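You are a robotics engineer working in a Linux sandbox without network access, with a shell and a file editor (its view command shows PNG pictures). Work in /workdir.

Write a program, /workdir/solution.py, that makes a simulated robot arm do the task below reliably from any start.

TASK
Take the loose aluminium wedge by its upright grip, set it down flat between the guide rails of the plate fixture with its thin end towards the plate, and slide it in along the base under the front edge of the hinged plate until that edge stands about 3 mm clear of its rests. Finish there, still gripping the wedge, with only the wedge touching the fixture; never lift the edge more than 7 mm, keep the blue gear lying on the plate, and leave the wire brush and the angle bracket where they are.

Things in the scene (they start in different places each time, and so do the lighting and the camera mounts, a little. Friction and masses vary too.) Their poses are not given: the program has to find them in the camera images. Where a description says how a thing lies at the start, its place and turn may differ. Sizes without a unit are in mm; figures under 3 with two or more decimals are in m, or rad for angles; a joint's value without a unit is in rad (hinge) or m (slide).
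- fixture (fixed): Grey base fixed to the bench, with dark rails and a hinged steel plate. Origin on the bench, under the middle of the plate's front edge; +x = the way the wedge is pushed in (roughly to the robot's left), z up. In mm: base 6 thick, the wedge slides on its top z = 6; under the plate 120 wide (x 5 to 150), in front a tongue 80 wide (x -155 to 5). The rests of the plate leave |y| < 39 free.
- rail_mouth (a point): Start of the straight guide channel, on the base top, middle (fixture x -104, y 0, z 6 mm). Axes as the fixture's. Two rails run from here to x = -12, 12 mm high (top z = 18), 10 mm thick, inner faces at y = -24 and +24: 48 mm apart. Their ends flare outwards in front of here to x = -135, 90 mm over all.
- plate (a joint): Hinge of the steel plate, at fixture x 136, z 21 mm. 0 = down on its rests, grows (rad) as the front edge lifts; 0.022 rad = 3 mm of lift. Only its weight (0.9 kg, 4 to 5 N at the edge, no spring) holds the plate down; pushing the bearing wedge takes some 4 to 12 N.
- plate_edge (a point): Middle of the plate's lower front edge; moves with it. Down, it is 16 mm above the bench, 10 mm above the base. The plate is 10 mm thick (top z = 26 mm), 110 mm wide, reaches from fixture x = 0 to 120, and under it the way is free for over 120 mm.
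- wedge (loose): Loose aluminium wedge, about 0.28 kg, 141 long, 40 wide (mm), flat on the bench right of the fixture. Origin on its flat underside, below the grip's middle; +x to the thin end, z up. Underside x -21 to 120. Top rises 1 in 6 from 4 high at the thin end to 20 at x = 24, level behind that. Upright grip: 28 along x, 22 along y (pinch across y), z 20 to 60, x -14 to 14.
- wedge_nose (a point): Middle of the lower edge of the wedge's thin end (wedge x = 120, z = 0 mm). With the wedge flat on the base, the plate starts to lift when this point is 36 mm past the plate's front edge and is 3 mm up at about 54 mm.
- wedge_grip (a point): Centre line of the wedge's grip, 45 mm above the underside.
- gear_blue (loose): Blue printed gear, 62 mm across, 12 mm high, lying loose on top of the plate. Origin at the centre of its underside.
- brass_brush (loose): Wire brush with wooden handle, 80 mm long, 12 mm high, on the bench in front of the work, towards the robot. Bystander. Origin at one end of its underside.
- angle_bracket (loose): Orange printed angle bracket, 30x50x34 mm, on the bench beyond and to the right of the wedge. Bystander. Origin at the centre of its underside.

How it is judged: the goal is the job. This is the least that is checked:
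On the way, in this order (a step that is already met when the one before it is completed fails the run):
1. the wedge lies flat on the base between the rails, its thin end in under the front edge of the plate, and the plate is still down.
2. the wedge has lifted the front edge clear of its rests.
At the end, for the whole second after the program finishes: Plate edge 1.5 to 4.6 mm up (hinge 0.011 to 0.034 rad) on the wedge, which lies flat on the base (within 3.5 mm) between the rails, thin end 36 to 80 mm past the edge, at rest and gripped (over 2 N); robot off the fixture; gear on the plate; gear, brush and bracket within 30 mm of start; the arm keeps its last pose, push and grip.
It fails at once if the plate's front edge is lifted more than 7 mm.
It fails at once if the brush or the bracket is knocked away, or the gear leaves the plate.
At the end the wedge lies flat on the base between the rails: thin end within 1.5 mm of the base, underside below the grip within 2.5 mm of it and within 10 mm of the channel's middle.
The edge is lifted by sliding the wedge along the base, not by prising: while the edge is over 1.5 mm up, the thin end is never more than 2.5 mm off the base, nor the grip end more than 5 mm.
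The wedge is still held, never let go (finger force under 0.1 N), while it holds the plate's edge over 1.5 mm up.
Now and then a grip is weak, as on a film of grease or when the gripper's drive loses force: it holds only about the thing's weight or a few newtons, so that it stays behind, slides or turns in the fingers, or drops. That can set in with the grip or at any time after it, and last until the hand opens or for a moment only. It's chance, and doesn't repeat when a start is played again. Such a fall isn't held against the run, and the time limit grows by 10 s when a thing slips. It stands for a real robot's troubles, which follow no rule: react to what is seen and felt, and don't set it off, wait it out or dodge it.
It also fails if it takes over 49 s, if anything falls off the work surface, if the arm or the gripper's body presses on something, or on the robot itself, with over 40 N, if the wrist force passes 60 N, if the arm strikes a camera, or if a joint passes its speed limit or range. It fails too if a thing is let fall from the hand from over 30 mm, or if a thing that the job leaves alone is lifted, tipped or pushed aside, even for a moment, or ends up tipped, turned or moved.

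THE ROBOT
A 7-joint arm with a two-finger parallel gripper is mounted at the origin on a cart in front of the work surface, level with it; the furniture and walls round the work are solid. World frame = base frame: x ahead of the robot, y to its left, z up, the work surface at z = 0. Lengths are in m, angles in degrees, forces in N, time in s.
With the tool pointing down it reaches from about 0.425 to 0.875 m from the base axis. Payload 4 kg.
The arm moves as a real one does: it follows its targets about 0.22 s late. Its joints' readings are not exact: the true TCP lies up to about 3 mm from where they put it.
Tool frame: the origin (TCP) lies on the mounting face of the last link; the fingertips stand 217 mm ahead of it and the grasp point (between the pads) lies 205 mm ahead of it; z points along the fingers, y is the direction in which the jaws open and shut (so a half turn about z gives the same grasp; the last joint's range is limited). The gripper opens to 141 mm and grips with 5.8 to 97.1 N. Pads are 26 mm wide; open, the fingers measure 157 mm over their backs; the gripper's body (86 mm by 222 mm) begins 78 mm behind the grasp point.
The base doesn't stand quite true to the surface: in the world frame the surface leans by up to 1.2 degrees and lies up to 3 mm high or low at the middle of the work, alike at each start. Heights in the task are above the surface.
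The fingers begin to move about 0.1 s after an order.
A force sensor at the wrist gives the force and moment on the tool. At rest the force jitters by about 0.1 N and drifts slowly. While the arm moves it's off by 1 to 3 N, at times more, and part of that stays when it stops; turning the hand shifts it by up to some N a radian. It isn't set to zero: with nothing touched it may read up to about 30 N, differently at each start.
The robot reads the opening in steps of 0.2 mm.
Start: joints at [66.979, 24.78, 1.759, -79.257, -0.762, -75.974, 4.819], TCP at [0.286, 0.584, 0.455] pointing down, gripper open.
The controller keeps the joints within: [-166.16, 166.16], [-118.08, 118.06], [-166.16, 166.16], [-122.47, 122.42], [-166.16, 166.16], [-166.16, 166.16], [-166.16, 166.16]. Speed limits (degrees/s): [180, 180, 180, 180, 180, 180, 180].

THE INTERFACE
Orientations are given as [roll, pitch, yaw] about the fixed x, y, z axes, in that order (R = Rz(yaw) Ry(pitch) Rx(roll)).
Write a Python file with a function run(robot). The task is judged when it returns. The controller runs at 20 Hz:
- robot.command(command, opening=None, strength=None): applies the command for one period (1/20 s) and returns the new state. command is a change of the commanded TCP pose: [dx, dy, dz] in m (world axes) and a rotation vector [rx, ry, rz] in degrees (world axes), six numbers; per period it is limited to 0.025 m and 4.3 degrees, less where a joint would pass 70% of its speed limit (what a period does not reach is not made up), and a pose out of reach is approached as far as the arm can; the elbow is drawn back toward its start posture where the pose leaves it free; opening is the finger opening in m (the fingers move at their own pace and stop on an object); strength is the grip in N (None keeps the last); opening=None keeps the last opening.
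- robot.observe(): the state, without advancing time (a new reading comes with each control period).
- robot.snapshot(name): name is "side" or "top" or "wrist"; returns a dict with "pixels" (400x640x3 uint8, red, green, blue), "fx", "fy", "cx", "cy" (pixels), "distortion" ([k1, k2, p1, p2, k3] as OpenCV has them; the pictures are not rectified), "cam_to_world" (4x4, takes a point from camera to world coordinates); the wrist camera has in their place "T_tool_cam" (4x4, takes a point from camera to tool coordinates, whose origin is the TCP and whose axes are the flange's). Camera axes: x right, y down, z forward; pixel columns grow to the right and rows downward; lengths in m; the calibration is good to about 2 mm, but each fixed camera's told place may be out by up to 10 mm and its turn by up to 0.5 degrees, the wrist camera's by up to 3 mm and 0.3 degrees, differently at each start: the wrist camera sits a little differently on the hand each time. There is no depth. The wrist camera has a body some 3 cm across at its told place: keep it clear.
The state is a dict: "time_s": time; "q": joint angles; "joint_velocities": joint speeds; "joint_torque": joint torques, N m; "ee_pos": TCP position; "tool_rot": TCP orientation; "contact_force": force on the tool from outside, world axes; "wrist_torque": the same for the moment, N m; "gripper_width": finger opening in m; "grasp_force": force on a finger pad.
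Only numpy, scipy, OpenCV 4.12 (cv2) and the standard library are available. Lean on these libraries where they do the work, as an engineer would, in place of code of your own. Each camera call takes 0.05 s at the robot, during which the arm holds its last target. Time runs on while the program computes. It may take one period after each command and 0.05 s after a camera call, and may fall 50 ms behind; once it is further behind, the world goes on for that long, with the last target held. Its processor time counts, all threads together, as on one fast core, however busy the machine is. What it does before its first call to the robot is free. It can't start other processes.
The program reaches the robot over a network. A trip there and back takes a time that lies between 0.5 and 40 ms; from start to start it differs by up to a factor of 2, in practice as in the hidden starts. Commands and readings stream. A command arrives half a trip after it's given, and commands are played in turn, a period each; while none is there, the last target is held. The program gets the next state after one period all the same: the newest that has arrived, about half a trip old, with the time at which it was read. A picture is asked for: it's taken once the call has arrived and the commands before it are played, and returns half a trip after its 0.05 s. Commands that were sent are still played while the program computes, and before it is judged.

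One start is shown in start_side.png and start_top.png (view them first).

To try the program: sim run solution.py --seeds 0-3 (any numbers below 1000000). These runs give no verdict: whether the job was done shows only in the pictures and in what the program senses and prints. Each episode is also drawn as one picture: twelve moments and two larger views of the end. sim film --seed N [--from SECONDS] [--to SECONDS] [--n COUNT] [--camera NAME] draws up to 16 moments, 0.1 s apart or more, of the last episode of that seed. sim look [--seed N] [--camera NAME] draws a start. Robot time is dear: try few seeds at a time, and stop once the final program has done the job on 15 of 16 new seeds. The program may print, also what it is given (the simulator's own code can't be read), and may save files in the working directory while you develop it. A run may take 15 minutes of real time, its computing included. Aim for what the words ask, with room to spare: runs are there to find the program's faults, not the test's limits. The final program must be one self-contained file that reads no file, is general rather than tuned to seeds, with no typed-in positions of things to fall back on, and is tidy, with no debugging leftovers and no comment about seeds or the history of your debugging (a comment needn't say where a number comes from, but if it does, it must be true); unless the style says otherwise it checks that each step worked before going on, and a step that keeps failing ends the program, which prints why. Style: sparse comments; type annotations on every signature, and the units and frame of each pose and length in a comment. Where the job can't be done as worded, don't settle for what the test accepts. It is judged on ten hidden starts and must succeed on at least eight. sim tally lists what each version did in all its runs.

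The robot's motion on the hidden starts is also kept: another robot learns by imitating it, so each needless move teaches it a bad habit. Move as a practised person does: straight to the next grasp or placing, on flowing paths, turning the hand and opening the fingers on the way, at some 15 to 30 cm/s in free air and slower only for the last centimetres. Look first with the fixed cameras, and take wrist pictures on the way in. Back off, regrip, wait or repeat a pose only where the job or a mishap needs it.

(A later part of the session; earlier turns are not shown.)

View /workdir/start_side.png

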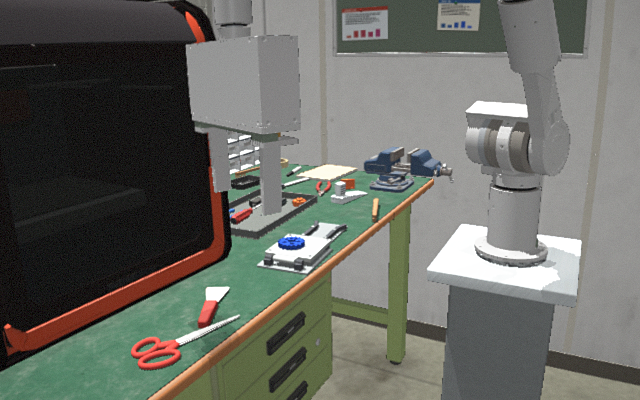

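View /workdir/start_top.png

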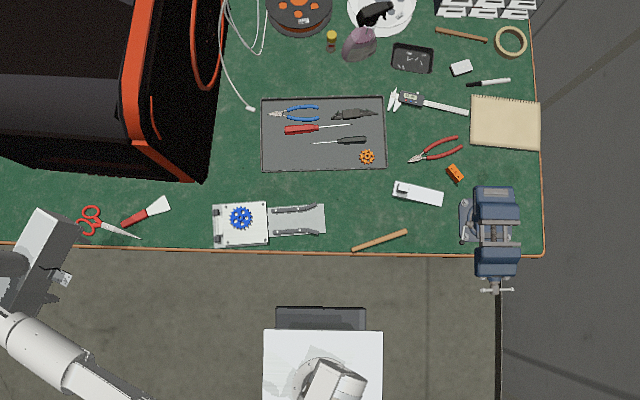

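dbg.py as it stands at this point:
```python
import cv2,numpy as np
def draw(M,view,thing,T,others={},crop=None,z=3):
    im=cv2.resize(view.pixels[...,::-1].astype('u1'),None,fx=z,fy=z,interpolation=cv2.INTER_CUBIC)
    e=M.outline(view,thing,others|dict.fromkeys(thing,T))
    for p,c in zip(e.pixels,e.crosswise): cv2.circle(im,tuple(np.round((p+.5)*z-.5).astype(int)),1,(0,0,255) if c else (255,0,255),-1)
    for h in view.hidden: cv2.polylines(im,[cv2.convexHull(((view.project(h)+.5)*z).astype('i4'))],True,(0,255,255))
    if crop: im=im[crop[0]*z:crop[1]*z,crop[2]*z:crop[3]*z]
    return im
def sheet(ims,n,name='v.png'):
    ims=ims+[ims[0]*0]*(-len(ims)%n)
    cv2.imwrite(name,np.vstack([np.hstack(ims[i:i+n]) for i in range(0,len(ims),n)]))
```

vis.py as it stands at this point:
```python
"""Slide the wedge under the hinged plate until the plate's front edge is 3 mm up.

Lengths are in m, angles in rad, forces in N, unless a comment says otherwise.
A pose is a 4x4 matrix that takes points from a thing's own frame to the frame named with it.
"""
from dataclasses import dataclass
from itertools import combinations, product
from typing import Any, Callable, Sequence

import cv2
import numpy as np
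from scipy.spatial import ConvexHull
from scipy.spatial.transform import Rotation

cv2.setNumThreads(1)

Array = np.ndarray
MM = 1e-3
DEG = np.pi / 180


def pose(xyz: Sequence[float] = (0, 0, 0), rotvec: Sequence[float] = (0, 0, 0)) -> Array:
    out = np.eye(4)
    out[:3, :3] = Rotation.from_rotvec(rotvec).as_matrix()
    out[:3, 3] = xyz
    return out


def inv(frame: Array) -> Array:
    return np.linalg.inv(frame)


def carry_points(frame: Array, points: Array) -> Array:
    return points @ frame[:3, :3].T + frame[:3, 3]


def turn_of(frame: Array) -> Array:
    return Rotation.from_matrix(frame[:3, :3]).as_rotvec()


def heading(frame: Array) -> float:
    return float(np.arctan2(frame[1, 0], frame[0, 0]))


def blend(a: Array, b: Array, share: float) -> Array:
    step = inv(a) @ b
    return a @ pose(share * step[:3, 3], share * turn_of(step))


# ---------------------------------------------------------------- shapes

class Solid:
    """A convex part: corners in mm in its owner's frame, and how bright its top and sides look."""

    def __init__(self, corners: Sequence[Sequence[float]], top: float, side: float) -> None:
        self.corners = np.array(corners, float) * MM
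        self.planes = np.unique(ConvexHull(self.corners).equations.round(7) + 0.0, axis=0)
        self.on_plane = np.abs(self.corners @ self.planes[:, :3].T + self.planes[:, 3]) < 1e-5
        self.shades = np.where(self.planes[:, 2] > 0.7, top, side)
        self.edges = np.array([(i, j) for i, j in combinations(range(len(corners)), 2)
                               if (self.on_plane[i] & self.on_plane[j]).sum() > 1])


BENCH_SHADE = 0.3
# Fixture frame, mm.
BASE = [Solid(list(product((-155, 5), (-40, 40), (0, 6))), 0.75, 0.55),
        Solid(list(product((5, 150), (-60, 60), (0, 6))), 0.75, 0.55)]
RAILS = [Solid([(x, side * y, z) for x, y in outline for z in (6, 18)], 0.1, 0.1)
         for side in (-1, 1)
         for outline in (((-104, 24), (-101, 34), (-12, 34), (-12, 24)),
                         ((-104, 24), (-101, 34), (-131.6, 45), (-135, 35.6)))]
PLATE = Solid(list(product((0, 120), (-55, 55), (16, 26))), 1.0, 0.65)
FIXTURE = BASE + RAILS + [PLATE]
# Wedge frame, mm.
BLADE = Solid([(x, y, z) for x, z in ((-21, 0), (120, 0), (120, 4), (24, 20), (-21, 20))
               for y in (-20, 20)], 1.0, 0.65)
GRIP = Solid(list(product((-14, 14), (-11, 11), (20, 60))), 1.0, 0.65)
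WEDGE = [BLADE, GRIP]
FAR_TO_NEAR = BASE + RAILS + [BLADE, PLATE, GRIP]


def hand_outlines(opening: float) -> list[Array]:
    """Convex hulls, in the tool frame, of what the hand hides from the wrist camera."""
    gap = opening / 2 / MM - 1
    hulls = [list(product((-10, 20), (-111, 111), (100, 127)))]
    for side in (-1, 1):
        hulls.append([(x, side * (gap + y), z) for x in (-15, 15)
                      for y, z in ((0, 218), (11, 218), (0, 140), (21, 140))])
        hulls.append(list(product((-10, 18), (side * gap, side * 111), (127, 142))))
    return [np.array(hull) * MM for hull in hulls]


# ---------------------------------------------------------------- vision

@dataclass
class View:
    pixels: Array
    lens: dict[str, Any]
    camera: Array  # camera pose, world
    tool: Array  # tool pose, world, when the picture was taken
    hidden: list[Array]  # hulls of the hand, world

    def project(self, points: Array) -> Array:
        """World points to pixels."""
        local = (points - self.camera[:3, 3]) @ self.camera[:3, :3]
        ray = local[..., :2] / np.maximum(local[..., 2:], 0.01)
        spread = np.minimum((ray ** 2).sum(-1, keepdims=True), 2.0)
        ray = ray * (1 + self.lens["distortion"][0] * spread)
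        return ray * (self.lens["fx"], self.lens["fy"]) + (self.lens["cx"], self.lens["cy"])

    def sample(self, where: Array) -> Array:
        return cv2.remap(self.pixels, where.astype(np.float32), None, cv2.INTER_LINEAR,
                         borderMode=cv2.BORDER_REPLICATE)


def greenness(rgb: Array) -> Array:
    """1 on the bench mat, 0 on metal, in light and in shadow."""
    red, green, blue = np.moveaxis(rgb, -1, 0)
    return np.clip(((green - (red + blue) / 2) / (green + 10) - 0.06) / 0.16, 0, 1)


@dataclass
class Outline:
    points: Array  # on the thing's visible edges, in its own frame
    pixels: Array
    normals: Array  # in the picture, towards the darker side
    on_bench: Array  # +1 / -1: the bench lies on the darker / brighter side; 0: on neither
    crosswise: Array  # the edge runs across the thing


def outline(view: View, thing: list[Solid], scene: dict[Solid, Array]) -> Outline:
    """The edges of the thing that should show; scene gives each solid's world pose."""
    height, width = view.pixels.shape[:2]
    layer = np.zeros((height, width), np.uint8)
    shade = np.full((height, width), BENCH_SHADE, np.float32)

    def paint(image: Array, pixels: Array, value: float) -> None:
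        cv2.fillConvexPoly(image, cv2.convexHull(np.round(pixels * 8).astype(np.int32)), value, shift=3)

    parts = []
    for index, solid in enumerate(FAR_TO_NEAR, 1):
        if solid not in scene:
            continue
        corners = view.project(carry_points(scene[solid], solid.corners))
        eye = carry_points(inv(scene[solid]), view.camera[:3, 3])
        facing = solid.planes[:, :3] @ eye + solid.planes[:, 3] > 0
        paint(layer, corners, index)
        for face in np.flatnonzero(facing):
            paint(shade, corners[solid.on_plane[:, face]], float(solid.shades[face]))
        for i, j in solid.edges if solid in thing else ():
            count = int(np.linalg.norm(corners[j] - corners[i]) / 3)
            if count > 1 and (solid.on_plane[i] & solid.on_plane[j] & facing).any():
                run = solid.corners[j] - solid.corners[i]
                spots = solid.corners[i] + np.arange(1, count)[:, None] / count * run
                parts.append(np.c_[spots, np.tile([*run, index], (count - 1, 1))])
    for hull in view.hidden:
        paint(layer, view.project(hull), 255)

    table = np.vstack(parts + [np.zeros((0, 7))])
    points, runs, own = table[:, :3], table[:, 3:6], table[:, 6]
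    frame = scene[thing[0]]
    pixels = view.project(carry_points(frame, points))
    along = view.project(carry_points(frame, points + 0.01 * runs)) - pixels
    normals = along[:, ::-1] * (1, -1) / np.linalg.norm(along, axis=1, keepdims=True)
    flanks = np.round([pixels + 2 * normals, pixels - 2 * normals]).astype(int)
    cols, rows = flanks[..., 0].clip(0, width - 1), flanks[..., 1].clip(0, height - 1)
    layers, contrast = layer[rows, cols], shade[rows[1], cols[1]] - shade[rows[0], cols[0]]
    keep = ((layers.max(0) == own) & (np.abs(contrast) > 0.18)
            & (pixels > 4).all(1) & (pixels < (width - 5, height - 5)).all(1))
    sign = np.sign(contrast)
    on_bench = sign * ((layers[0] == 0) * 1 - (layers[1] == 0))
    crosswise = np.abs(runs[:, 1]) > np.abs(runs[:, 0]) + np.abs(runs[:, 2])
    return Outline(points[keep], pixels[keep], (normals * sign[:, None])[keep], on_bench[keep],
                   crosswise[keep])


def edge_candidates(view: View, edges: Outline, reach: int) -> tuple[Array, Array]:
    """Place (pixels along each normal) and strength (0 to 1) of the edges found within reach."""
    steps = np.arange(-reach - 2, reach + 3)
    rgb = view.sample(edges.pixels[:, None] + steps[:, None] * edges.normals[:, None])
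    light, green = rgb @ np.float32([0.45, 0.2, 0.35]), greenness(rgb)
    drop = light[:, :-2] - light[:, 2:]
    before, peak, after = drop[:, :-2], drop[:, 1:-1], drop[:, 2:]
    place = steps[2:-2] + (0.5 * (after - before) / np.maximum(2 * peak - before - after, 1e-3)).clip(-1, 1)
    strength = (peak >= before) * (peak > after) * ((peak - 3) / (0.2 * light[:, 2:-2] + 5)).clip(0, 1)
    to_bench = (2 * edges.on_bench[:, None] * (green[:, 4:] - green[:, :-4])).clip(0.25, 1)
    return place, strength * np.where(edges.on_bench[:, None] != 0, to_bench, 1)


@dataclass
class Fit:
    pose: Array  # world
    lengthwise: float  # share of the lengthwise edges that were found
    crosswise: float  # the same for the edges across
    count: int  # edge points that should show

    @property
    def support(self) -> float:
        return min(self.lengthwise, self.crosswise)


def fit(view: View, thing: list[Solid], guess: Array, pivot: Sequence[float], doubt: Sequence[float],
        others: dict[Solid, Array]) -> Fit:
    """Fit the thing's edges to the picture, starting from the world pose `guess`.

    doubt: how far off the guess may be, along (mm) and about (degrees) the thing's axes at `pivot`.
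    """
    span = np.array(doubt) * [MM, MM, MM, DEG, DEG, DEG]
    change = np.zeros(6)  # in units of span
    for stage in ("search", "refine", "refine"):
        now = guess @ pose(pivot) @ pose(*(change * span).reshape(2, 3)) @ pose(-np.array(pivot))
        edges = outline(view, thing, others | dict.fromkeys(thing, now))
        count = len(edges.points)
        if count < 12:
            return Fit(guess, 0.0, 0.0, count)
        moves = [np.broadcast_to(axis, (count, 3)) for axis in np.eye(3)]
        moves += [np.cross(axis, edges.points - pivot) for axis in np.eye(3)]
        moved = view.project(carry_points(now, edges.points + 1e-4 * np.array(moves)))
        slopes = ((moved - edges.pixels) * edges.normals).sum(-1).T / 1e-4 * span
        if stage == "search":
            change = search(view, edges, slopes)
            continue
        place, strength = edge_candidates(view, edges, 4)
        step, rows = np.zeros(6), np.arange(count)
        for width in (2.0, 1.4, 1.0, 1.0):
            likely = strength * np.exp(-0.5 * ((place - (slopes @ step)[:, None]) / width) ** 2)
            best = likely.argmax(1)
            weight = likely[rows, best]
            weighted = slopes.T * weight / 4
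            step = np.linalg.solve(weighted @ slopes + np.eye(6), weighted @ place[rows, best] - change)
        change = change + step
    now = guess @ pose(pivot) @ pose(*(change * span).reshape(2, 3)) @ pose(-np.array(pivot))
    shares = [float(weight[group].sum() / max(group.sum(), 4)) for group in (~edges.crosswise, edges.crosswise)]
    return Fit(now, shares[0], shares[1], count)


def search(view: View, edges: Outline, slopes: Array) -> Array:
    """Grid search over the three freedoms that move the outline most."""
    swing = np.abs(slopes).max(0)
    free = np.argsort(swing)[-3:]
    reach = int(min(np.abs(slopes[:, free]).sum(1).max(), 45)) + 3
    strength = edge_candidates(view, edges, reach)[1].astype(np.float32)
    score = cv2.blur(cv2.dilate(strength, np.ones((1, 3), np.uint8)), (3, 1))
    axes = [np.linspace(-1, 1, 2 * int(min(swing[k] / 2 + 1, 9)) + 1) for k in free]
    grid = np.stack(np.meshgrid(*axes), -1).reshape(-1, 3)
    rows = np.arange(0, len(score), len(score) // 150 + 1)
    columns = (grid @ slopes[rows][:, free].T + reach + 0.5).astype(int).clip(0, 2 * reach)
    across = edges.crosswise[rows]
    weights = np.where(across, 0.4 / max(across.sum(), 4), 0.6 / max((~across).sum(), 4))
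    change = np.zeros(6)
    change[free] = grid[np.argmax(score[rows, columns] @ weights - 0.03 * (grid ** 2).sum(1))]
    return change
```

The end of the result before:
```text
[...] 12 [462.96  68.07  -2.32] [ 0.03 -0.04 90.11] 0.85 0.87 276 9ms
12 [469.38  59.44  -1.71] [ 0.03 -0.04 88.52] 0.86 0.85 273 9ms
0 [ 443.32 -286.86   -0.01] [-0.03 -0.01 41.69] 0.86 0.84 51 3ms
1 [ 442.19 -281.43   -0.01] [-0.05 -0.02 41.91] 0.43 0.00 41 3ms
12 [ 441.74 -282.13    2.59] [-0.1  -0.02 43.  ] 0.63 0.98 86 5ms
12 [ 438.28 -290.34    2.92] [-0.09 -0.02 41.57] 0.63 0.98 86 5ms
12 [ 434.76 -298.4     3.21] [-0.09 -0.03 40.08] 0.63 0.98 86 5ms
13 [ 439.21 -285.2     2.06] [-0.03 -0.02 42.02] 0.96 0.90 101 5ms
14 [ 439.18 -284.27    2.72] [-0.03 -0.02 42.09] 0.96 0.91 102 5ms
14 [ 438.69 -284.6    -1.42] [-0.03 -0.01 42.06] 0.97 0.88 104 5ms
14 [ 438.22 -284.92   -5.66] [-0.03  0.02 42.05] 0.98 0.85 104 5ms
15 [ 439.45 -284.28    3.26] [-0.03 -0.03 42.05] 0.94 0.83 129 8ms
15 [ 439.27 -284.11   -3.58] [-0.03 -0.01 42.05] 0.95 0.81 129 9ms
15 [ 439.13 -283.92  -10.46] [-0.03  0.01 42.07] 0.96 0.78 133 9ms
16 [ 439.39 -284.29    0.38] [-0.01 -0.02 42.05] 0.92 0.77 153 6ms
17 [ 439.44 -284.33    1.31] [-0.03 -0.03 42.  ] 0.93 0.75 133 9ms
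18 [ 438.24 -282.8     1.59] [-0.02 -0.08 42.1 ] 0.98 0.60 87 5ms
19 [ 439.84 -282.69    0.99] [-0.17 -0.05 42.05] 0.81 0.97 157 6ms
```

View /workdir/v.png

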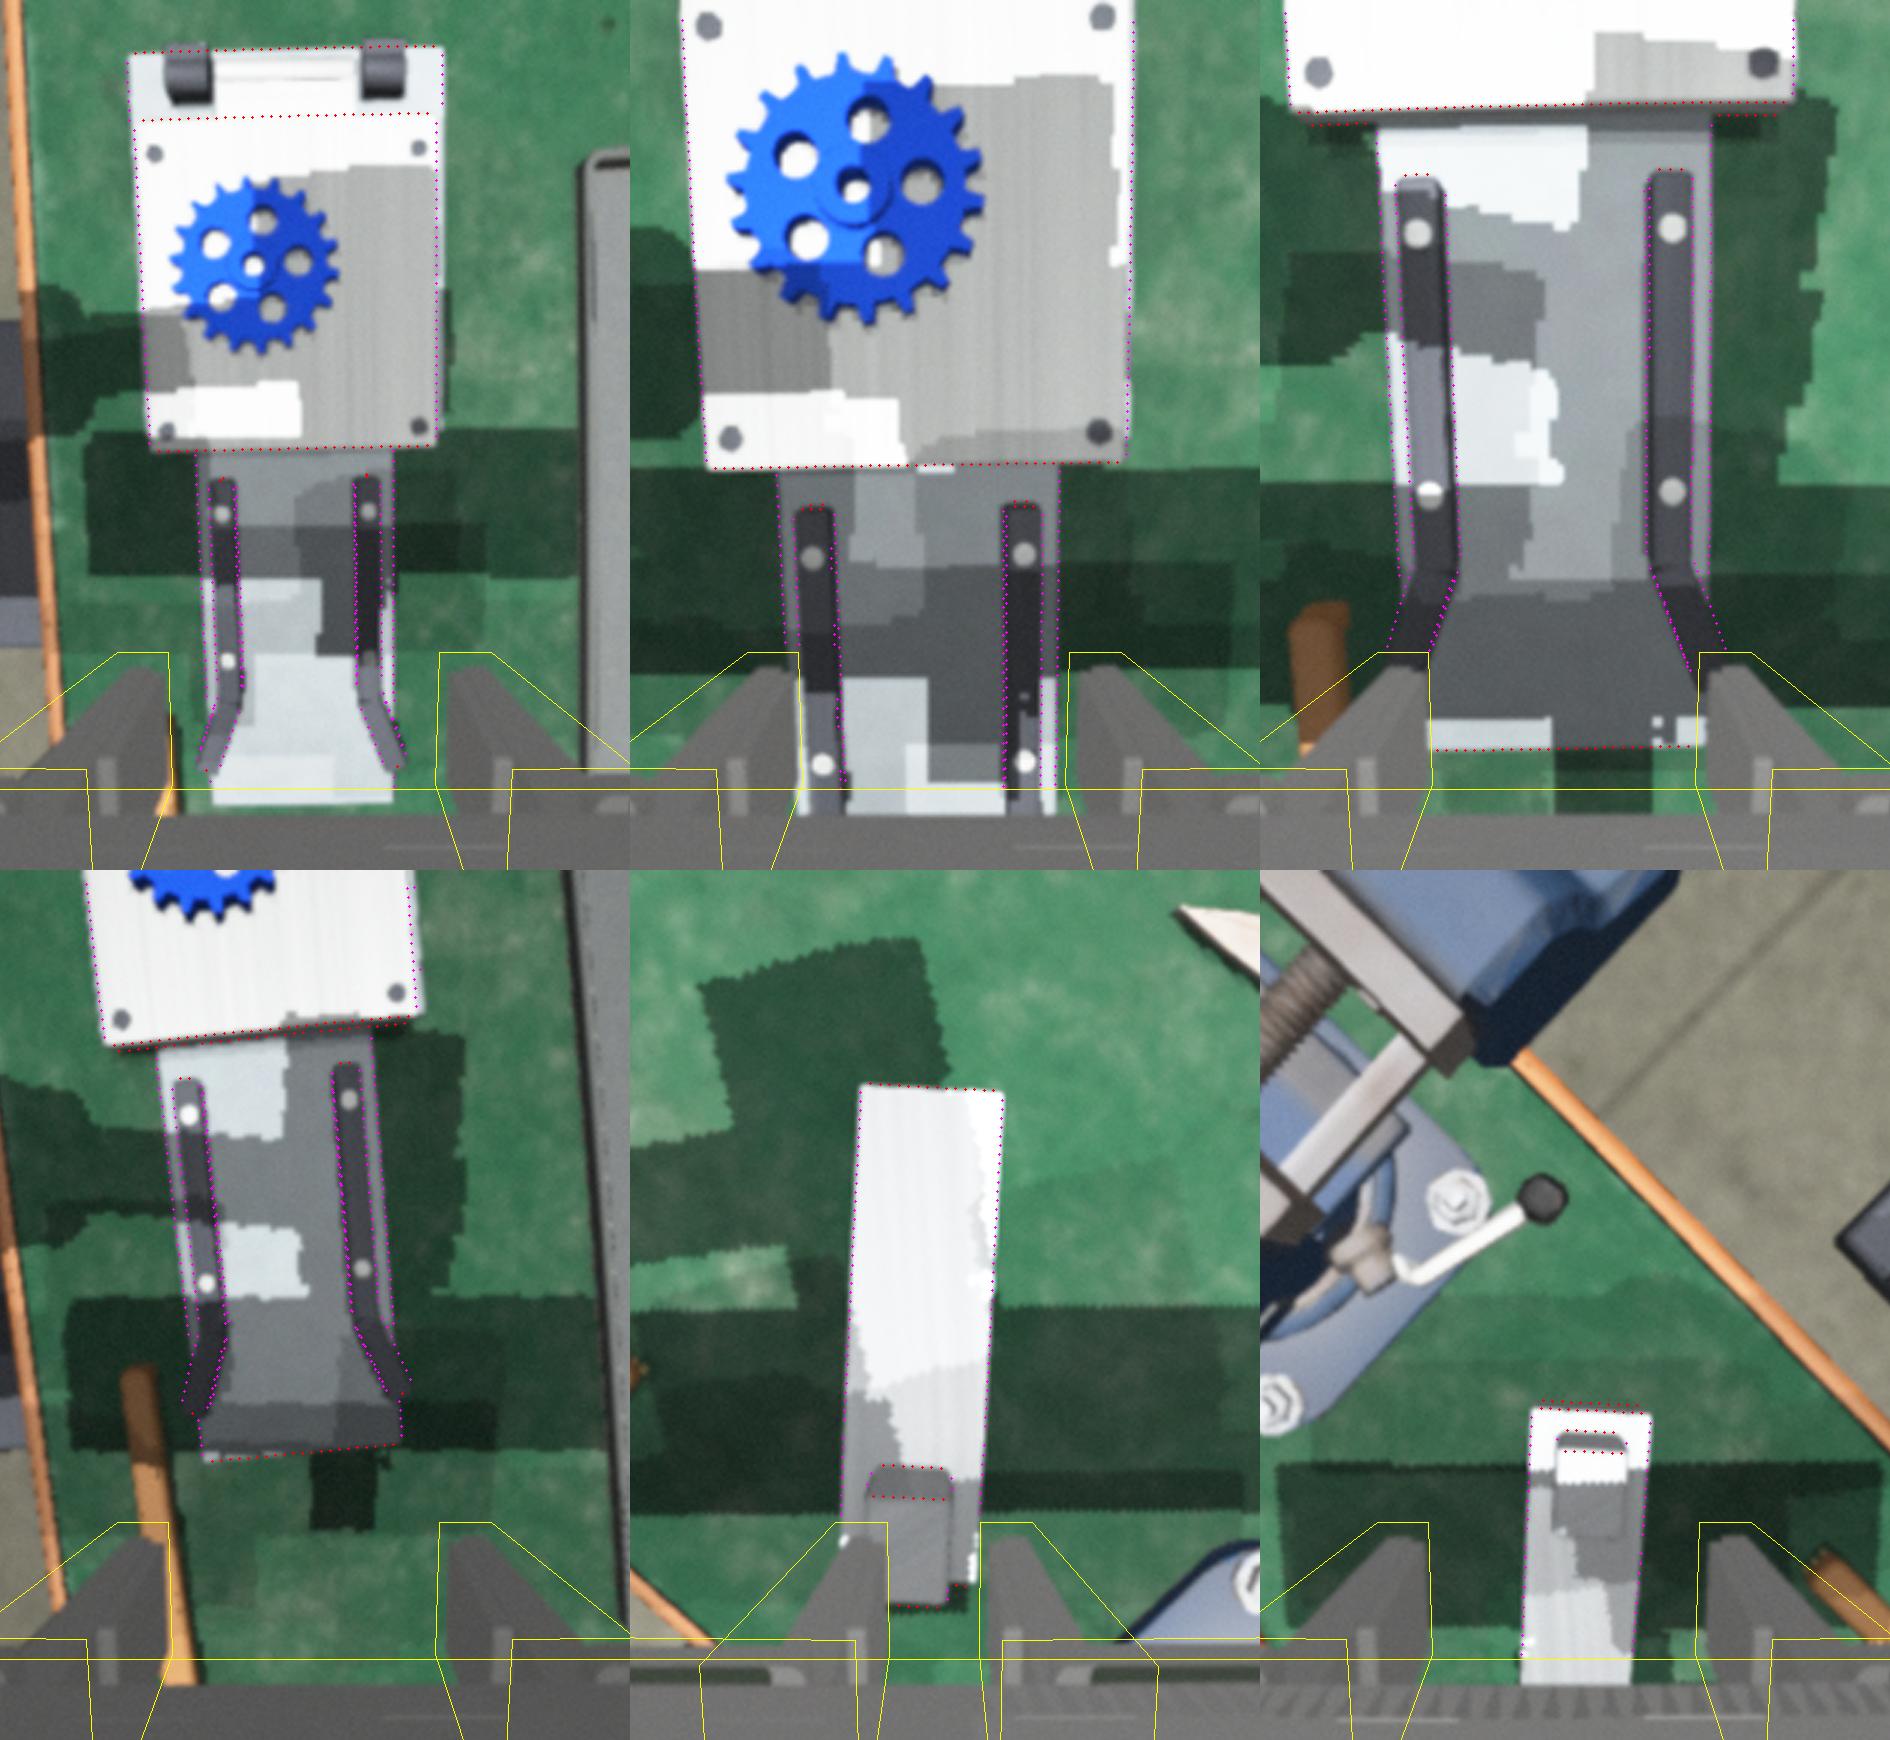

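```bash
cd /workdir; mkdir -p sides; for i in $(seq 1 41); do f=$(sim look --seed $i --camera side | cut -d' ' -f2); cp $f sides/look_$i.png; done
cat > mkcal.py <<'E'
import cv2,numpy as np,pickle
ref=pickle.load(open('d/p0.pkl','rb'));out={}
sift=cv2.SIFT_create()
for name,d in (('top','tops'),('side','sides')):
    r=ref[name];K=np.array([[r['fx'],0,r['cx']],[0,r['fy'],r['cy']],[0,0,1]]);T=r['cam_to_world']
    k0,d0=sift.detectAndCompute(r['pixels'],None)
    n=cv2.undistortPoints(np.array([k.pt for k in k0])[:,None],K,r['distortion'])[:,0]
    ray=np.c_[n,np.ones(len(n))]@T[:3,:3].T;P=T[:3,3]+ray*((.02-T[2,3])/ray[:,2])[:,None]
    ok=(ray[:,2]<0)&(P[:,0]>.37)&(P[:,0]<1.2)&(P[:,1]>-.9)&(P[:,1]<.8)
    for s in range(1,42):
        im=cv2.imread(f'{d}/look_{s}.png')[...,::-1].copy();k,dd=sift.detectAndCompute(im,None)
        m=[a for a,b in cv2.BFMatcher().knnMatch(d0,dd,k=2) if a.distance<.75*b.distance and ok[a.queryIdx]]
        Ti=np.linalg.inv(T)
        _,rv,tv,inl=cv2.solvePnPRansac(P[[a.queryIdx for a in m]],np.array([k[a.trainIdx].pt for a in m]),K,r['distortion'],cv2.Rodrigues(Ti[:3,:3])[0],Ti[:3,3:].copy(),True,reprojectionError=3)
        X=np.eye(4);X[:3,:3]=cv2.Rodrigues(rv)[0];X[:3,3]=tv[:,0]
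        out[s,name]=dict(r,pixels=im,cam_to_world=np.linalg.inv(X))
        if s<5:print(name,s,len(inl),np.linalg.inv(X)[:3,3])
pickle.dump(out,open('d/looks.pkl','wb'))
E
python3 mkcal.py
cat > t2.py <<'E'
import vis as M,pickle,coarse
from vis import *
from dbg import *
L=pickle.load(open('d/looks.pkl','rb'));ims=[]
for s in range(1,42):
    f,w=coarse.find(L[s,'top']);vs=[View(L[s,n]['pixels'].astype('f4'),L[s,n],L[s,n]['cam_to_world'],None,[]) for n in('top','side')]
    o=[]
    for k in (0,1):
        W=pose((w[1],w[2],0),(0,0,w[3]+k*np.pi))@pose((-.0495,0,0))
        a=fit(vs[0],WEDGE,W,(.05,0,0),(8,8,.1,.1,.1,4),{});b=fit(vs[1],WEDGE,a.pose,(.05,0,0),(25,25,20,.1,.1,1),{})
        o.append((a,b))
    sc=[[x.lengthwise+x.crosswise for x in p] for p in o];k=int(sum(sc[1])>sum(sc[0]))
    print(s,round(np.degrees(heading(o[k][0].pose))),np.round(sc[k],2),np.round(sc[1-k],2),np.round(np.subtract(sc[k],sc[1-k]),2))
    c=vs[1].project(carry_points(o[k][1].pose,np.array([.05,0,.02]))).astype(int)
    im=draw(M,vs[1],WEDGE,o[k][1].pose,crop=(c[1]-25,c[1]+25,c[0]-33,c[0]+33),z=4);cv2.putText(im,str(s),(5,20),0,.7,(0,255,255),2);ims.append(im)
sheet(ims,7)
E
OMP_NUM_THREADS=1 python3 t2.py
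```

View /workdir/v.png

```text
top 1 50 [0.2883792  0.03236467 1.35094603]
top 2 33 [0.3344839  0.01112366 1.40913023]
top 3 38 [ 0.31200164 -0.00695979  1.38439355]
top 4 25 [0.29576064 0.04451476 1.35187411]
side 1 60 [-0.11880505  1.14224287  0.44951137]
side 2 36 [-0.1141645   1.13302155  0.43881345]
side 3 70 [-0.1243816   1.12937175  0.43578391]
side 4 70 [-0.12162735  1.14745943  0.45102507]
1 -139 [1.85 0.69] [1.48 0.41] [0.36 0.28]
2 -106 [1.88 1.54] [1.87 0.77] [0.   0.76]
3 -5 [1.9  1.11] [1.67 0.66] [0.23 0.45]
4 -94 [1.93 1.54] [1.86 0.43] [0.07 1.11]
5 77 [1.88 0.94] [1.54 0.57] [0.34 0.37]
6 96 [1.82 1.36] [1.25 0.76] [0.57 0.6 ]
7 41 [1.84 0.45] [1.67 0.25] [0.17 0.19]
8 73 [1.88 1.42] [1.74 0.6 ] [0.14 0.82]
9 -63 [1.8  1.36] [1.65 0.77] [0.15 0.59]
10 9 [1.89 0.77] [1.61 0.42] [0.28 0.35]
11 -128 [1.83 1.11] [1.69 0.81] [0.14 0.3 ]
12 74 [1.84 1.23] [1.72 0.6 ] [0.12 0.63]
13 -57 [1.68 1.68] [1.71 0.92] [-0.03  0.75]
14 -59 [1.84 1.45] [1.62 0.84] [0.21 0.61]
15 -52 [1.86 1.23] [1.67 0.47] [0.19 0.76]
16 -83 [1.85 1.18] [1.51 0.51] [0.34 0.67]
17 149 [1.84 1.56] [1.38 0.7 ] [0.46 0.85]
18 -110 [1.87 1.74] [1.6  0.96] [0.27 0.78]
19 91 [1.82 1.48] [1.41 0.76] [0.42 0.72]
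20 -17 [1.83 1.13] [1.47 0.72] [0.36 0.41]
21 -16 [1.82 0.9 ] [1.55 0.42] [0.27 0.48]
22 96 [1.67 1.26] [1.84 0.69] [-0.17  0.57]
23 80 [1.85 1.06] [1.46 0.69] [0.39 0.37]
24 -54 [1.9  1.16] [1.63 0.43] [0.28 0.73]
25 -41 [1.71 1.48] [1.41 0.87] [0.29 0.61]
26 -69 [1.86 1.55] [1.57 0.65] [0.29 0.9 ]
27 -139 [1.68 0.78] [1.58 0.37] [0.1 0.4]
28 -163 [1.64 0.71] [1.52 0.45] [0.11 0.26]
29 128 [1.98 1.29] [1.58 0.67] [0.39 0.61]
30 35 [1.61 0.75] [1.57 0.45] [0.04 0.31]
31 87 [1.83 1.12] [1.27 0.82] [0.56 0.31]
32 132 [1.96 1.39] [1.48 0.52] [0.49 0.87]
33 174 [1.76 0.83] [1.51 0.44] [0.24 0.39]
34 67 [1.92 1.45] [1.73 0.73] [0.19 0.71]
35 133 [1.96 1.4 ] [1.44 0.7 ] [0.53 0.7 ]
36 54 [1.69 1.13] [1.44 0.54] [0.25 0.6 ]
37 130 [1.97 1.41] [1.44 0.7 ] [0.52 0.71]
38 151 [1.69 1.43] [1.29 0.6 ] [0.4  0.84]
39 60 [1.73 1.04] [1.47 0.65] [0.26 0.38]
40 114 [1.86 1.44] [1.53 0.94] [0.33 0.51]
41 -165 [1.69 0.72] [1.43 0.45] [0.26 0.27]
```

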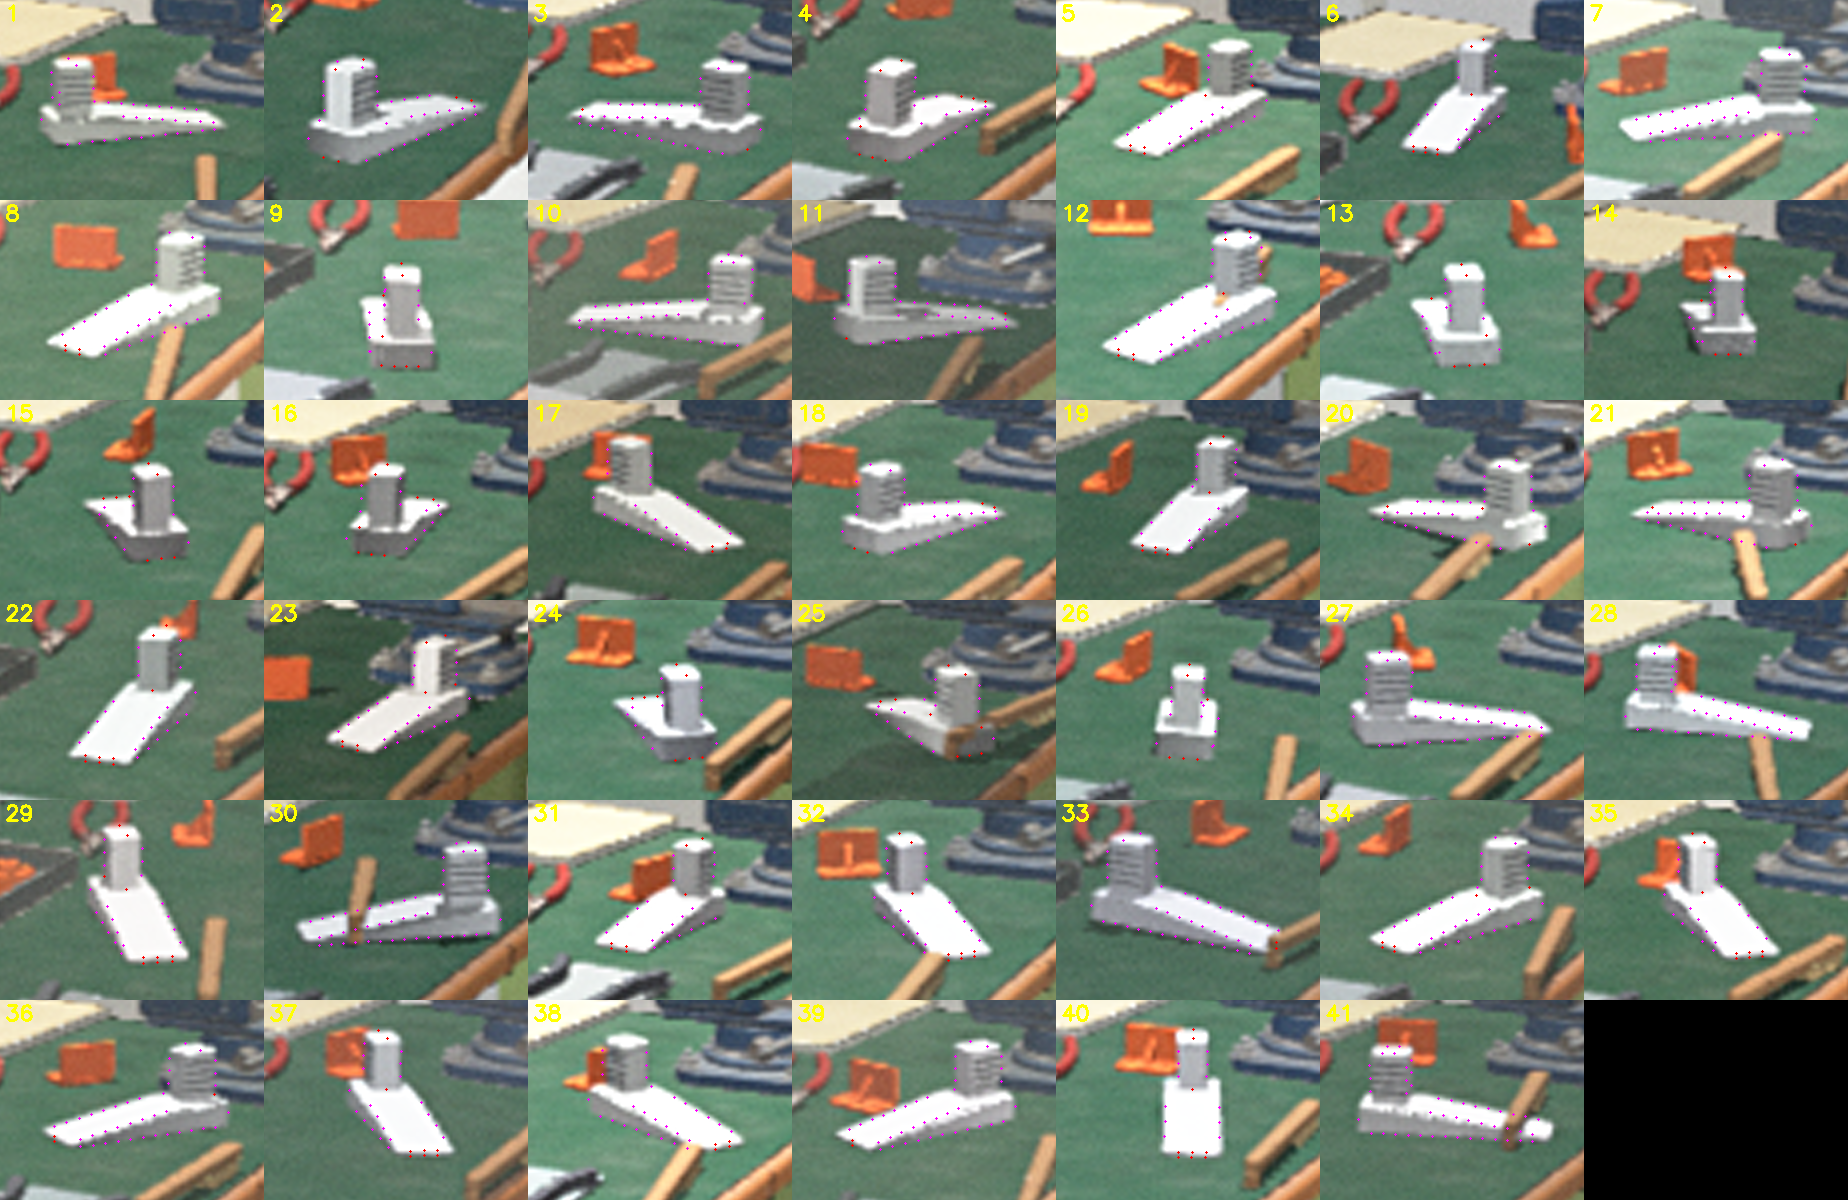

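```bash
cd /workdir; cat > find.part <<'E'

# The part of the bench that is searched, world x and y.
CELL = 4 * MM
GRID = np.meshgrid(np.arange(0.30, 0.72, CELL), np.arange(-0.46, 0.46, CELL), indexing="ij")


def patch(x: Array, y: Array, low: float, high: float, half_width: float) -> Array:
    """Soft mask of a rectangle that runs from x = low to high."""
    return np.clip(np.minimum(np.minimum(x - low, high - x), half_width - np.abs(y)) / CELL + 0.5, 0, 1)


def footprint(thing: list[Solid], frame: Array, x: Array, y: Array, margin: float) -> Array:
    """Soft mask of what a thing at world pose `frame` covers of the world points x, y."""
    local = carry_points(inv(frame), np.stack([x, y, np.zeros_like(x)], -1))
    return np.max([patch(local[..., 0], local[..., 1], part.corners[:, 0].min() - margin,
                         part.corners[:, 0].max() + margin, part.corners[:, 1].max() + margin)
                   for part in thing], axis=0)


def best_place(likeness: Array, thing: list[Solid], yaws: Array) -> Array:
    """World pose at which the thing's footprint best stands out in a map over GRID."""
    half = int(max(np.abs(part.corners[:, 0]).max() for part in thing) / CELL) + 7
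    x, y = np.mgrid[-half:half + 1, -half:half + 1] * CELL
    inner, outer = (footprint(thing, np.eye(4), x, y, margin) for margin in (0, 14 * MM))
    stencil = (inner / inner.sum() - (outer - inner) / (outer - inner).sum()).astype(np.float32)
    found = []
    for yaw in yaws:
        turn = cv2.getRotationMatrix2D((half, half), yaw / DEG, 1)
        match = cv2.filter2D(likeness.astype(np.float32), -1, cv2.warpAffine(stencil, turn, stencil.shape),
                             borderType=cv2.BORDER_CONSTANT)
        _, score, _, (col, row) = cv2.minMaxLoc(match)
        found.append((score, GRID[0][row, col], GRID[1][row, col], yaw))
    _, *place, yaw = max(found)
    return on_bench(*place, yaw)


def on_bench(x: float, y: float, yaw: float) -> Array:
    return pose((x, y, 0), BENCH_LEAN) @ pose(rotvec=(0, 0, yaw))


def from_above(view: View) -> Array:
    return view.sample(view.project(np.stack([*GRID, np.full_like(GRID[0], 15 * MM)], -1)))


def find_fixture(top: View) -> Fit:
    guess = best_place(1 - greenness(from_above(top)), BASE, np.arange(60, 121, 4) * DEG)
    return fit(top, FIXTURE, guess, (0, 0, 0), (8, 8, 0.1, 0.1, 0.1, 4), {})


def find_wedge(top: View, side: View, fixture: Array) -> Fit:
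    """The top view gives place and line; the side view helps to tell the thin end from the grip."""
    rgb = from_above(top)
    low, high = rgb.min(-1), rgb.max(-1)
    metal = np.clip((low / (high + 1) - 0.7) / 0.15, 0, 1) * np.clip((low - 80) / 50, 0, 1)
    metal *= 1 - footprint(BASE, fixture, *GRID, 5 * MM)
    guess = best_place(metal, [BLADE], np.arange(0, 180, 6) * DEG)
    options = []
    for end in (guess, guess @ END_FOR_END):
        above = fit(top, WEDGE, end, WEDGE_MIDDLE, (8, 8, 0.1, 0.1, 0.1, 5), {})
        beside = fit(side, WEDGE, above.pose, WEDGE_MIDDLE, (25, 25, 20, 0.1, 0.1, 1), {})
        options.append((sum(f.lengthwise + f.crosswise for f in (above, beside)), above))
    return max(options, key=lambda option: option[0])[1]

E
cat > ctl.part <<'E'

# ---------------------------------------------------------------- arm

class Failure(Exception):
    """A step that cannot be made to work."""


class Slip(Exception):
    """The wedge is no longer where it was in the fingers."""


def state_pose(state: dict[str, Any]) -> Array:
    """Tool pose, world."""
    return pose(state["ee_pos"], Rotation.from_euler("xyz", state["tool_rot"], degrees=True).as_rotvec())


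def to_coords(tool: Array, near_yaw: float) -> Array:
    """A tool pose as [x, y, z of the grasp point, yaw, tilt about x, tilt about y], world."""
    upright = tool @ inv(TOOL_IN_HAND)
    yaw = near_yaw + (heading(upright) - near_yaw + np.pi) % (2 * np.pi) - np.pi
    return np.r_[upright[:3, 3], yaw, turn_of(upright @ pose(rotvec=(0, 0, -yaw)))[:2]]


def from_coords(coords: Array) -> Array:
    return pose(coords[:3], (*coords[4:], 0)) @ pose(rotvec=(0, 0, coords[3])) @ TOOL_IN_HAND


def ease(share: float, ramp: float = 0.5) -> float:
    """0 to 1, at an even pace between smooth ramps that each take `ramp` of the time."""
    share = min(max(share, 0.0), 1.0)
    if share > 0.5:
        return 1 - ease(1 - share, ramp)
    rising = min(share, ramp)
    return (rising / 2 - ramp / (2 * np.pi) * np.sin(np.pi * rising / ramp) + share - rising) / (1 - ramp)


class Arm:
    def __init__(self, robot: Any) -> None:
        self.robot = robot
        self.states = [robot.observe()]
        self.target = to_coords(self.tool, 0.0) * (1, 1, 1, 1, 0, 0)
        self.opening: float | None = None

    @property
    def state(self) -> dict[str, Any]:
        return self.states[-1]

    @property
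    def time(self) -> float:
        return self.state["time_s"]

    @property
    def tool(self) -> Array:
        return state_pose(self.state)

    @property
    def coords(self) -> Array:
        return to_coords(self.tool, self.target[3])

    def wrench(self, count: int) -> Array:
        """Mean of the last readings of force and of moment about the TCP, world axes."""
        return np.mean([np.r_[s["contact_force"], s["wrist_torque"]] for s in self.states[-count:]], axis=0)

    def step(self, goal: Array | None = None) -> None:
        """One period towards the coordinates `goal`, within what the controller takes in full."""
        change = np.zeros(6) if goal is None else goal - self.target
        change /= max(1.0, np.linalg.norm(change[:3]) / 0.022, np.linalg.norm(change[3:]) / (4.2 * DEG))
        old, new = from_coords(self.target), from_coords(self.target + change)
        self.target = self.target + change
        command = np.r_[new[:3, 3] - old[:3, 3], turn_of(new @ inv(old)) / DEG]
        self.states.append(self.robot.command(command, opening=self.opening, strength=GRIP_FORCE))

    def wait_for(self, done: Callable[[], bool], patience: float) -> bool:
        deadline = self.time + patience
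        while not done():
            if self.time > deadline:
                return False
            self.step()
        return True

    def look(self, name: str = "wrist") -> View:
        shot = self.robot.snapshot(name)
        self.states.append(self.robot.observe())
        recent = self.states[-5:]
        times = [s["time_s"] for s in recent]
        path = np.array([to_coords(state_pose(s), self.target[3]) for s in recent])
        tool = from_coords(np.array([np.interp(self.time - PERIOD, times, axis) for axis in path.T]))
        pixels = shot["pixels"].astype(np.float32)
        if name != "wrist":
            return View(pixels, shot, shot["cam_to_world"], tool, [])
        hidden = [carry_points(tool, hull) for hull in hand_outlines(self.state["gripper_width"])]
        return View(pixels, shot, tool @ shot["T_tool_cam"], tool, hidden)


class Arc:
    """One flowing move of the hand: up, across and down, to a goal that may be corrected on the way."""

    def __init__(self, arm: Arm, goal: Array, height: float, fall_time: float) -> None:
        """goal: hand coordinates; height: world z of the grasp point from which it comes down."""
        self.arm, self.goal, self.height, self.fall_time = arm, goal, height, fall_time
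        self.start, self.aim = arm.target.copy(), goal.copy()
        climb, way = height - self.start[2], np.linalg.norm((goal - self.start)[:2])
        self.cross_time = max(way / SPEED, abs(goal[3] - self.start[3]) / TURN_SPEED) + 0.7
        self.rise_time = 0.45 + 4 * climb if climb > 0 else self.cross_time
        self.cross_at = 0.6 * self.rise_time if climb > 0 else 0.0
        self.fall_at = self.cross_at + self.cross_time - 0.5
        line = np.linspace(self.start[:2], goal[:2], 20)
        radii = np.linalg.norm(line, axis=1)
        self.bulge = 1.3 * max(min(INNER_REACH, radii[0], radii[-1]) - radii.min(), 0.0)
        self.clock = 0.0

    @property
    def done(self) -> bool:
        return self.clock >= self.fall_at + self.fall_time

    def step(self) -> None:
        self.clock += PERIOD
        self.aim += 0.35 * (self.goal - self.aim)
        across = ease((self.clock - self.cross_at) / self.cross_time, min(0.7 / self.cross_time, 0.5))
        coords = self.start + across * (self.aim - self.start)
        coords[:2] *= 1 + 4 * across * (1 - across) * self.bulge / np.linalg.norm(coords[:2])
        coords[2] = (self.start[2] + (self.height - self.start[2]) * ease(self.clock / self.rise_time)
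                     + (self.aim[2] - self.height) * ease((self.clock - self.fall_at) / self.fall_time))
        self.arm.step(coords)

    def look(self) -> View:
        """Run a little ahead before the picture and catch up after it, so that the arm keeps its pace."""
        self.clock += PERIOD / 2
        self.step()
        self.clock += PERIOD / 2
        return self.arm.look()


# ---------------------------------------------------------------- the job

class Job:
    def __init__(self, robot: Any) -> None:
        self.arm = Arm(robot)
        top, side = self.arm.look("top"), self.arm.look("side")
        fixture = find_fixture(top)
        wedge = find_wedge(top, side, fixture.pose)
        if fixture.support < 0.35 or wedge.lengthwise < 0.5:
            raise Failure("the top camera does not show both the fixture and the wedge")
        self.fixture, self.wedge = fixture.pose, wedge.pose  # world poses
        self.held = np.eye(4)  # wedge pose, tool frame
        self.backwards = self.choose_side()

    def choose_side(self) -> bool:
        """Hold the wedge so that it takes the short way round within the last joint's range."""
        turn = (heading(self.fixture) - heading(self.wedge) + np.pi) % (2 * np.pi) - np.pi
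        yaw = heading(self.fixture) - turn
        return abs(yaw - np.arctan2(self.wedge[1, 3], self.wedge[0, 3])) > WRIST_RANGE

    def grasp_coords(self) -> Array:
        hand = self.wedge @ pose((0, 0, GRASP_HEIGHT), (0, 0, np.pi * self.backwards))
        return to_coords(hand @ TOOL_IN_HAND, np.arctan2(self.wedge[1, 3], self.wedge[0, 3]))

    def channel_coords(self, nose: float, height: float) -> Array:
        """Hand coordinates with the thin end at fixture x = nose, `height` above the base."""
        wedge = self.fixture @ pose((nose - NOSE[0], 0, BASE_TOP + height))
        return to_coords(wedge @ inv(self.held), 0.0)

    def wedge_in_channel(self) -> Array:
        """Heel and thin end of the held wedge, fixture frame."""
        return carry_points(inv(self.fixture) @ self.arm.tool @ self.held, np.array([HEEL, NOSE]))

    def see_fixture(self, view: View, doubt: Sequence[float], wedge: Array) -> bool:
        found = fit(view, FIXTURE, self.fixture, (-0.09, 0, 0), doubt, dict.fromkeys(WEDGE, wedge))
        if found.support < 0.35 or found.count < 50:
            return False
        self.fixture = found.pose
        return True

    def see_wedge(self, view: View, doubt: Sequence[float]) -> bool:
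        found = fit(view, WEDGE, self.wedge, (0, 0, 0), doubt, dict.fromkeys(FIXTURE, self.fixture))
        if found.support < 0.35 or found.count < 30:
            return False
        self.wedge = found.pose
        return True

    def check_grip(self, view: View) -> Array:
        found = fit(view, WEDGE, view.tool @ self.held, (0, 0, GRASP_HEIGHT), (8, 0.5, 8, 0.2, 6, 0.2),
                    dict.fromkeys(FIXTURE, self.fixture))
        return inv(view.tool) @ found.pose

    def reach(self) -> None:
        arm = self.arm
        arm.opening = OPENING
        goal = self.grasp_coords()
        arc = Arc(arm, goal, goal[2] + 0.11, 1.3)
        looks = [arc.fall_at + delay for delay in (0.05, 0.4, 0.75)]
        fixture_due, seen = True, False
        while not arc.done:
            focus = carry_points(arm.tool, np.array([0.04, 0, 0]))
            if fixture_due and carry_points(inv(self.fixture), focus)[0] < 0:
                self.see_fixture(arc.look(), (20, 20, 5, 0.1, 0.1, 2), self.wedge)
                fixture_due = False
            elif looks and arc.clock >= looks[0]:
                looks.pop(0)
                doubt = (6, 6, 4, 0.1, 0.1, 2) if seen else (25, 25, 5, 0.1, 0.1, 4)
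                seen |= self.see_wedge(arc.look(), doubt)
                arc.goal = self.grasp_coords()
                if not looks and not seen:
                    raise Failure("the wrist camera does not show the wedge")
            else:
                arc.step()

    def grip(self) -> None:
        arm = self.arm
        arm.wait_for(lambda: np.linalg.norm((arm.coords - arm.target)[:3]) < 6 * MM, 1.0)
        arm.opening = 0.0
        arm.wait_for(lambda: arm.state["grasp_force"] > 0.7 * GRIP_FORCE, 1.2)
        view = arm.look()
        self.see_wedge(view, (4, 5, 1.5, 0.1, 0.1, 1))
        self.held = inv(view.tool) @ self.wedge

    def carry(self) -> None:
        arm = self.arm
        goal = self.channel_coords(SET_DOWN_NOSE, HOVER)
        arc = Arc(arm, goal, max(arm.target[2] + CARRY_HEIGHT, goal[2] + 0.01), 0.7)
        due = 0.35
        while not arc.done:
            if arc.clock < due:
                arc.step()
                continue
            view = arc.look()
            due = arc.clock + 0.3
            self.check_grip(view)
            if arc.clock > arc.fall_at:
                self.see_fixture(view, (7, 7, 3, 0.1, 0.1, 1), view.tool @ self.held)
                arc.goal = self.channel_coords(SET_DOWN_NOSE, HOVER)

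    def set_down(self) -> None:
        arm = self.arm
        for _ in range(8):
            arm.step(self.channel_coords(SET_DOWN_NOSE, HOVER))
        view = arm.look()
        self.check_grip(view)
        self.see_fixture(view, (3, 3, 3, 0.1, 0.1, 0.6), view.tool @ self.held)
        zero = arm.wrench(4)
        height = HOVER
        while arm.wrench(1)[2] - zero[2] < 12 and height > -0.01:
            height -= PERIOD * (0.02 if height > 0.005 else 0.003)
            arm.step(self.channel_coords(SET_DOWN_NOSE, height))
        for _ in range(20):
            arm.step()
        self.check_grip(arm.look())
        nose = SET_DOWN_NOSE
        for k in range(70):
            nose = SET_DOWN_NOSE + (FINAL_NOSE - SET_DOWN_NOSE) * ease(k / 60, 0.3)
            height += np.clip(arm.wrench(1)[2] - zero[2] - 7, -8, 8) * 0.01 * MM
            arm.step(self.channel_coords(nose, height))
            if k % 10 == 9:
                view = arm.look()
                self.check_grip(view)
                fit(view, FIXTURE, self.fixture, (-0.09, 0, 0), (3, 3, 3, 0.1, 0.1, 0.6), dict.fromkeys(WEDGE, view.tool @ self.held))
        for _ in range(20):
            arm.step()


def run(robot: Any) -> None:
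    try:
        job = Job(robot)
        job.reach()
        job.grip()
        job.carry()
        job.set_down()
    except Failure as reason:
        print(f"Stopped: {reason}")
E
python3 - <<'E'
s=open('vis.py').read()
c='''DEG = np.pi / 180
PERIOD = 0.05  # s

BENCH_LEAN = (0.0, 0.0, 0.0)
# Wedge frame.
HEEL = np.array([-21, 0, 0]) * MM
NOSE = np.array([120, 0, 0]) * MM
WEDGE_MIDDLE = (HEEL + NOSE) / 2
GRASP_HEIGHT = 44 * MM
# Fixture frame.
BASE_TOP = 6 * MM
SET_DOWN_NOSE = -16 * MM
FINAL_NOSE = 54 * MM
HOVER = 17 * MM  # above the base, clear of the rails

CARRY_HEIGHT = 46 * MM  # above the bench, clear of the bracket and the gear
OPENING = 48 * MM
GRIP_FORCE = 60.0
SPEED = 0.29  # m/s
TURN_SPEED = 72 * DEG  # rad/s
WRIST_RANGE = 155 * DEG  # of the hand's yaw about the arm's bearing
INNER_REACH = 0.43  # from the base axis
'''
s=s.replace('DEG = np.pi / 180\n',c)
s=s.replace('''def blend(a: Array, b: Array, share: float) -> Array:
    step = inv(a) @ b
    return a @ pose(share * step[:3, 3], share * turn_of(step))
''','''# The hand frame stands at the grasp point, with z up and x towards the wrist camera.
TOOL_IN_HAND = pose((0, 0, 0.205), (np.pi, 0, 0))
END_FOR_END = pose(2 * WEDGE_MIDDLE, (0, 0, np.pi))
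''')
open('solution.py','w').write(s+open('find.part').read()+open('ctl.part').read())
E
cat > tail.py <<'E'

import pickle as _pk, os as _os, sys as _sys
_LOG={'fits':[],'steps':[],'views':[],'marks':[]};_J=[None,None]
_fit=fit
def fit(view,thing,guess,pivot,doubt,others):
    r=_fit(view,thing,guess,pivot,doubt,others)
    _LOG['fits'].append(dict(view=view.idx,thing='W' if thing is WEDGE else 'F',guess=guess,pivot=pivot,doubt=doubt,other=next(iter(others.values()),None),pose=r.pose,l=r.lengthwise,c=r.crosswise,n=r.count,by=_sys._getframe(1).f_code.co_name))
    return r
_look=Arm.look
def _l(self,name='wrist'):
    v=_look(self,name);v.idx=len(_LOG['views'])
    _LOG['views'].append(dict(lens=v.lens,camera=v.camera,tool=v.tool,hidden=v.hidden,t=self.time,name=name,w=self.state['gripper_width']));return v
Arm.look=_l
_step=Arm.step
def _s(self,goal=None):
    _step(self,goal);j=_J[0]
    _LOG['steps'].append(dict(target=self.target.copy(),s=self.state,fix=getattr(j,'fixture',None),held=getattr(j,'held',None),zero=getattr(j,'zero',None),by=_sys._getframe(1).f_code.co_name,phase=_J[1]))
Arm.step=_s
def _wrap(n):
    f=getattr(Job,n)
    def g(self,*a,**k):
        _J[0]=self;old=_J[1];_J[1]=n
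        if n!='__init__': _LOG['marks'].append((n,round(self.arm.time,2)))
        try: return f(self,*a,**k)
        finally: _J[1]=old
    setattr(Job,n,g)
for _n in ('__init__','reach','grip','carry','set_down','push','recover','release','withdraw','put_down','lower','level','relocate','regrip'):
    if hasattr(Job,_n): _wrap(_n)
_run=run
def run(robot):
    try: _run(robot)
    finally:
        print(_LOG['marks'],'end %.2f'%robot.observe()['time_s'],'backwards',getattr(_J[0],'backwards',None))
        w=_LOG['fits'][1]['pose'];name='d/r_%d_%d_%d.pkl'%(w[0,3]*1e3,w[1,3]*1e3,len(_os.listdir('d')));print(name)
        _pk.dump(_LOG,open(name,'wb'))
E
cat > an.py <<'E'
import pickle,sys,numpy as np,solution as M
from solution import *
from dbg import *
np.set_printoptions(precision=2,suppress=True,linewidth=220,floatmode='fixed')
def load(n): return pickle.load(open(n,'rb'))
def V(L,i):
    v=L['views'][i];return View(v['lens']['pixels'].astype('f4'),v['lens'],v['camera'],v['tool'],v['hidden'])
def eul(T): return Rotation.from_matrix(T[:3,:3]).as_euler('xyz',degrees=True)
def oth(f): return {} if f['other'] is None else dict.fromkeys(FIXTURE if f['thing']=='W' else WEDGE,f['other'])
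def fits(L):
    for k,f in enumerate(L['fits']):
        P=pose(f['pivot']);d=inv(f['guess']@P)@f['pose']@P
        print(k,'v%d %.2f'%(f['view'],L['views'][f['view']]['t']),f['thing'],f['by'][:11].ljust(11),f['pose'][:3,3]*1e3,eul(f['pose']),'d',d[:3,3]*1e3,eul(d),'%.2f %.2f %d'%(f['l'],f['c'],f['n']))
def pics(L,ks,n=6,z=2,crop=(0,290,240,400)):
    sheet([draw(M,V(L,f['view']),WEDGE if f['thing']=='W' else FIXTURE,f['pose'],oth(f),crop,z) for f in (L['fits'][k] for k in ks)],n)
def steps(L,t0,t1,every=1):
    S=[s for s in L['steps'] if t0<=s['s']['time_s']<=t1];z=np.mean([np.r_[s['s']['contact_force'],s['s']['wrist_torque']] for s in S[:3]],0)
    for s in S[::every]:
        st=s['s'];T=state_pose(st);W=T@s['held'];e=carry_points(inv(s['fix'])@W,np.array([HEEL,NOSE]));c=carry_points(inv(s['fix'])@from_coords(s['target'])@s['held'],np.array([HEEL,NOSE]))
        w=np.r_[st['contact_force'],st['wrist_torque']]-(z if s['zero'] is None else s['zero']);m=w[3:]+np.cross(T[:3,3]-W[:3,3],w[:3]);R=W[:3,:3].T
        print('%.2f'%st['time_s'],s['phase'][:5],'nose',e[1]*1e3,'heel',e[0,1:]*1e3,'cmd',c[1,[0,2]]*1e3,'%.2f'%(c[0,2]*1e3),'F',R@w[:3],'M',R@m,'%.1f %.1f'%(st['grasp_force'],st['gripper_width']*1e3))
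E
cat solution.py tail.py > dev.py; sim run dev.py --seeds 7
```

```text
seed 7: ran (16.92 s, 0.12 s of it while the program computed)
  peaks (forces smoothed over 0.04 s; joint_speed as a share of its limit): {'wrist_N': 15.6, 'joint_speed': 0.24}
  printed:
    [('reach', 0.12), ('grip', 4.88), ('carry', 5.28), ('set_down', 7.4)] end 15.61 backwards False
    d/r_443_-286_3.pkl
seed 7 drawn, picture: /workdir/pics/film_3_7.png
1 run
```

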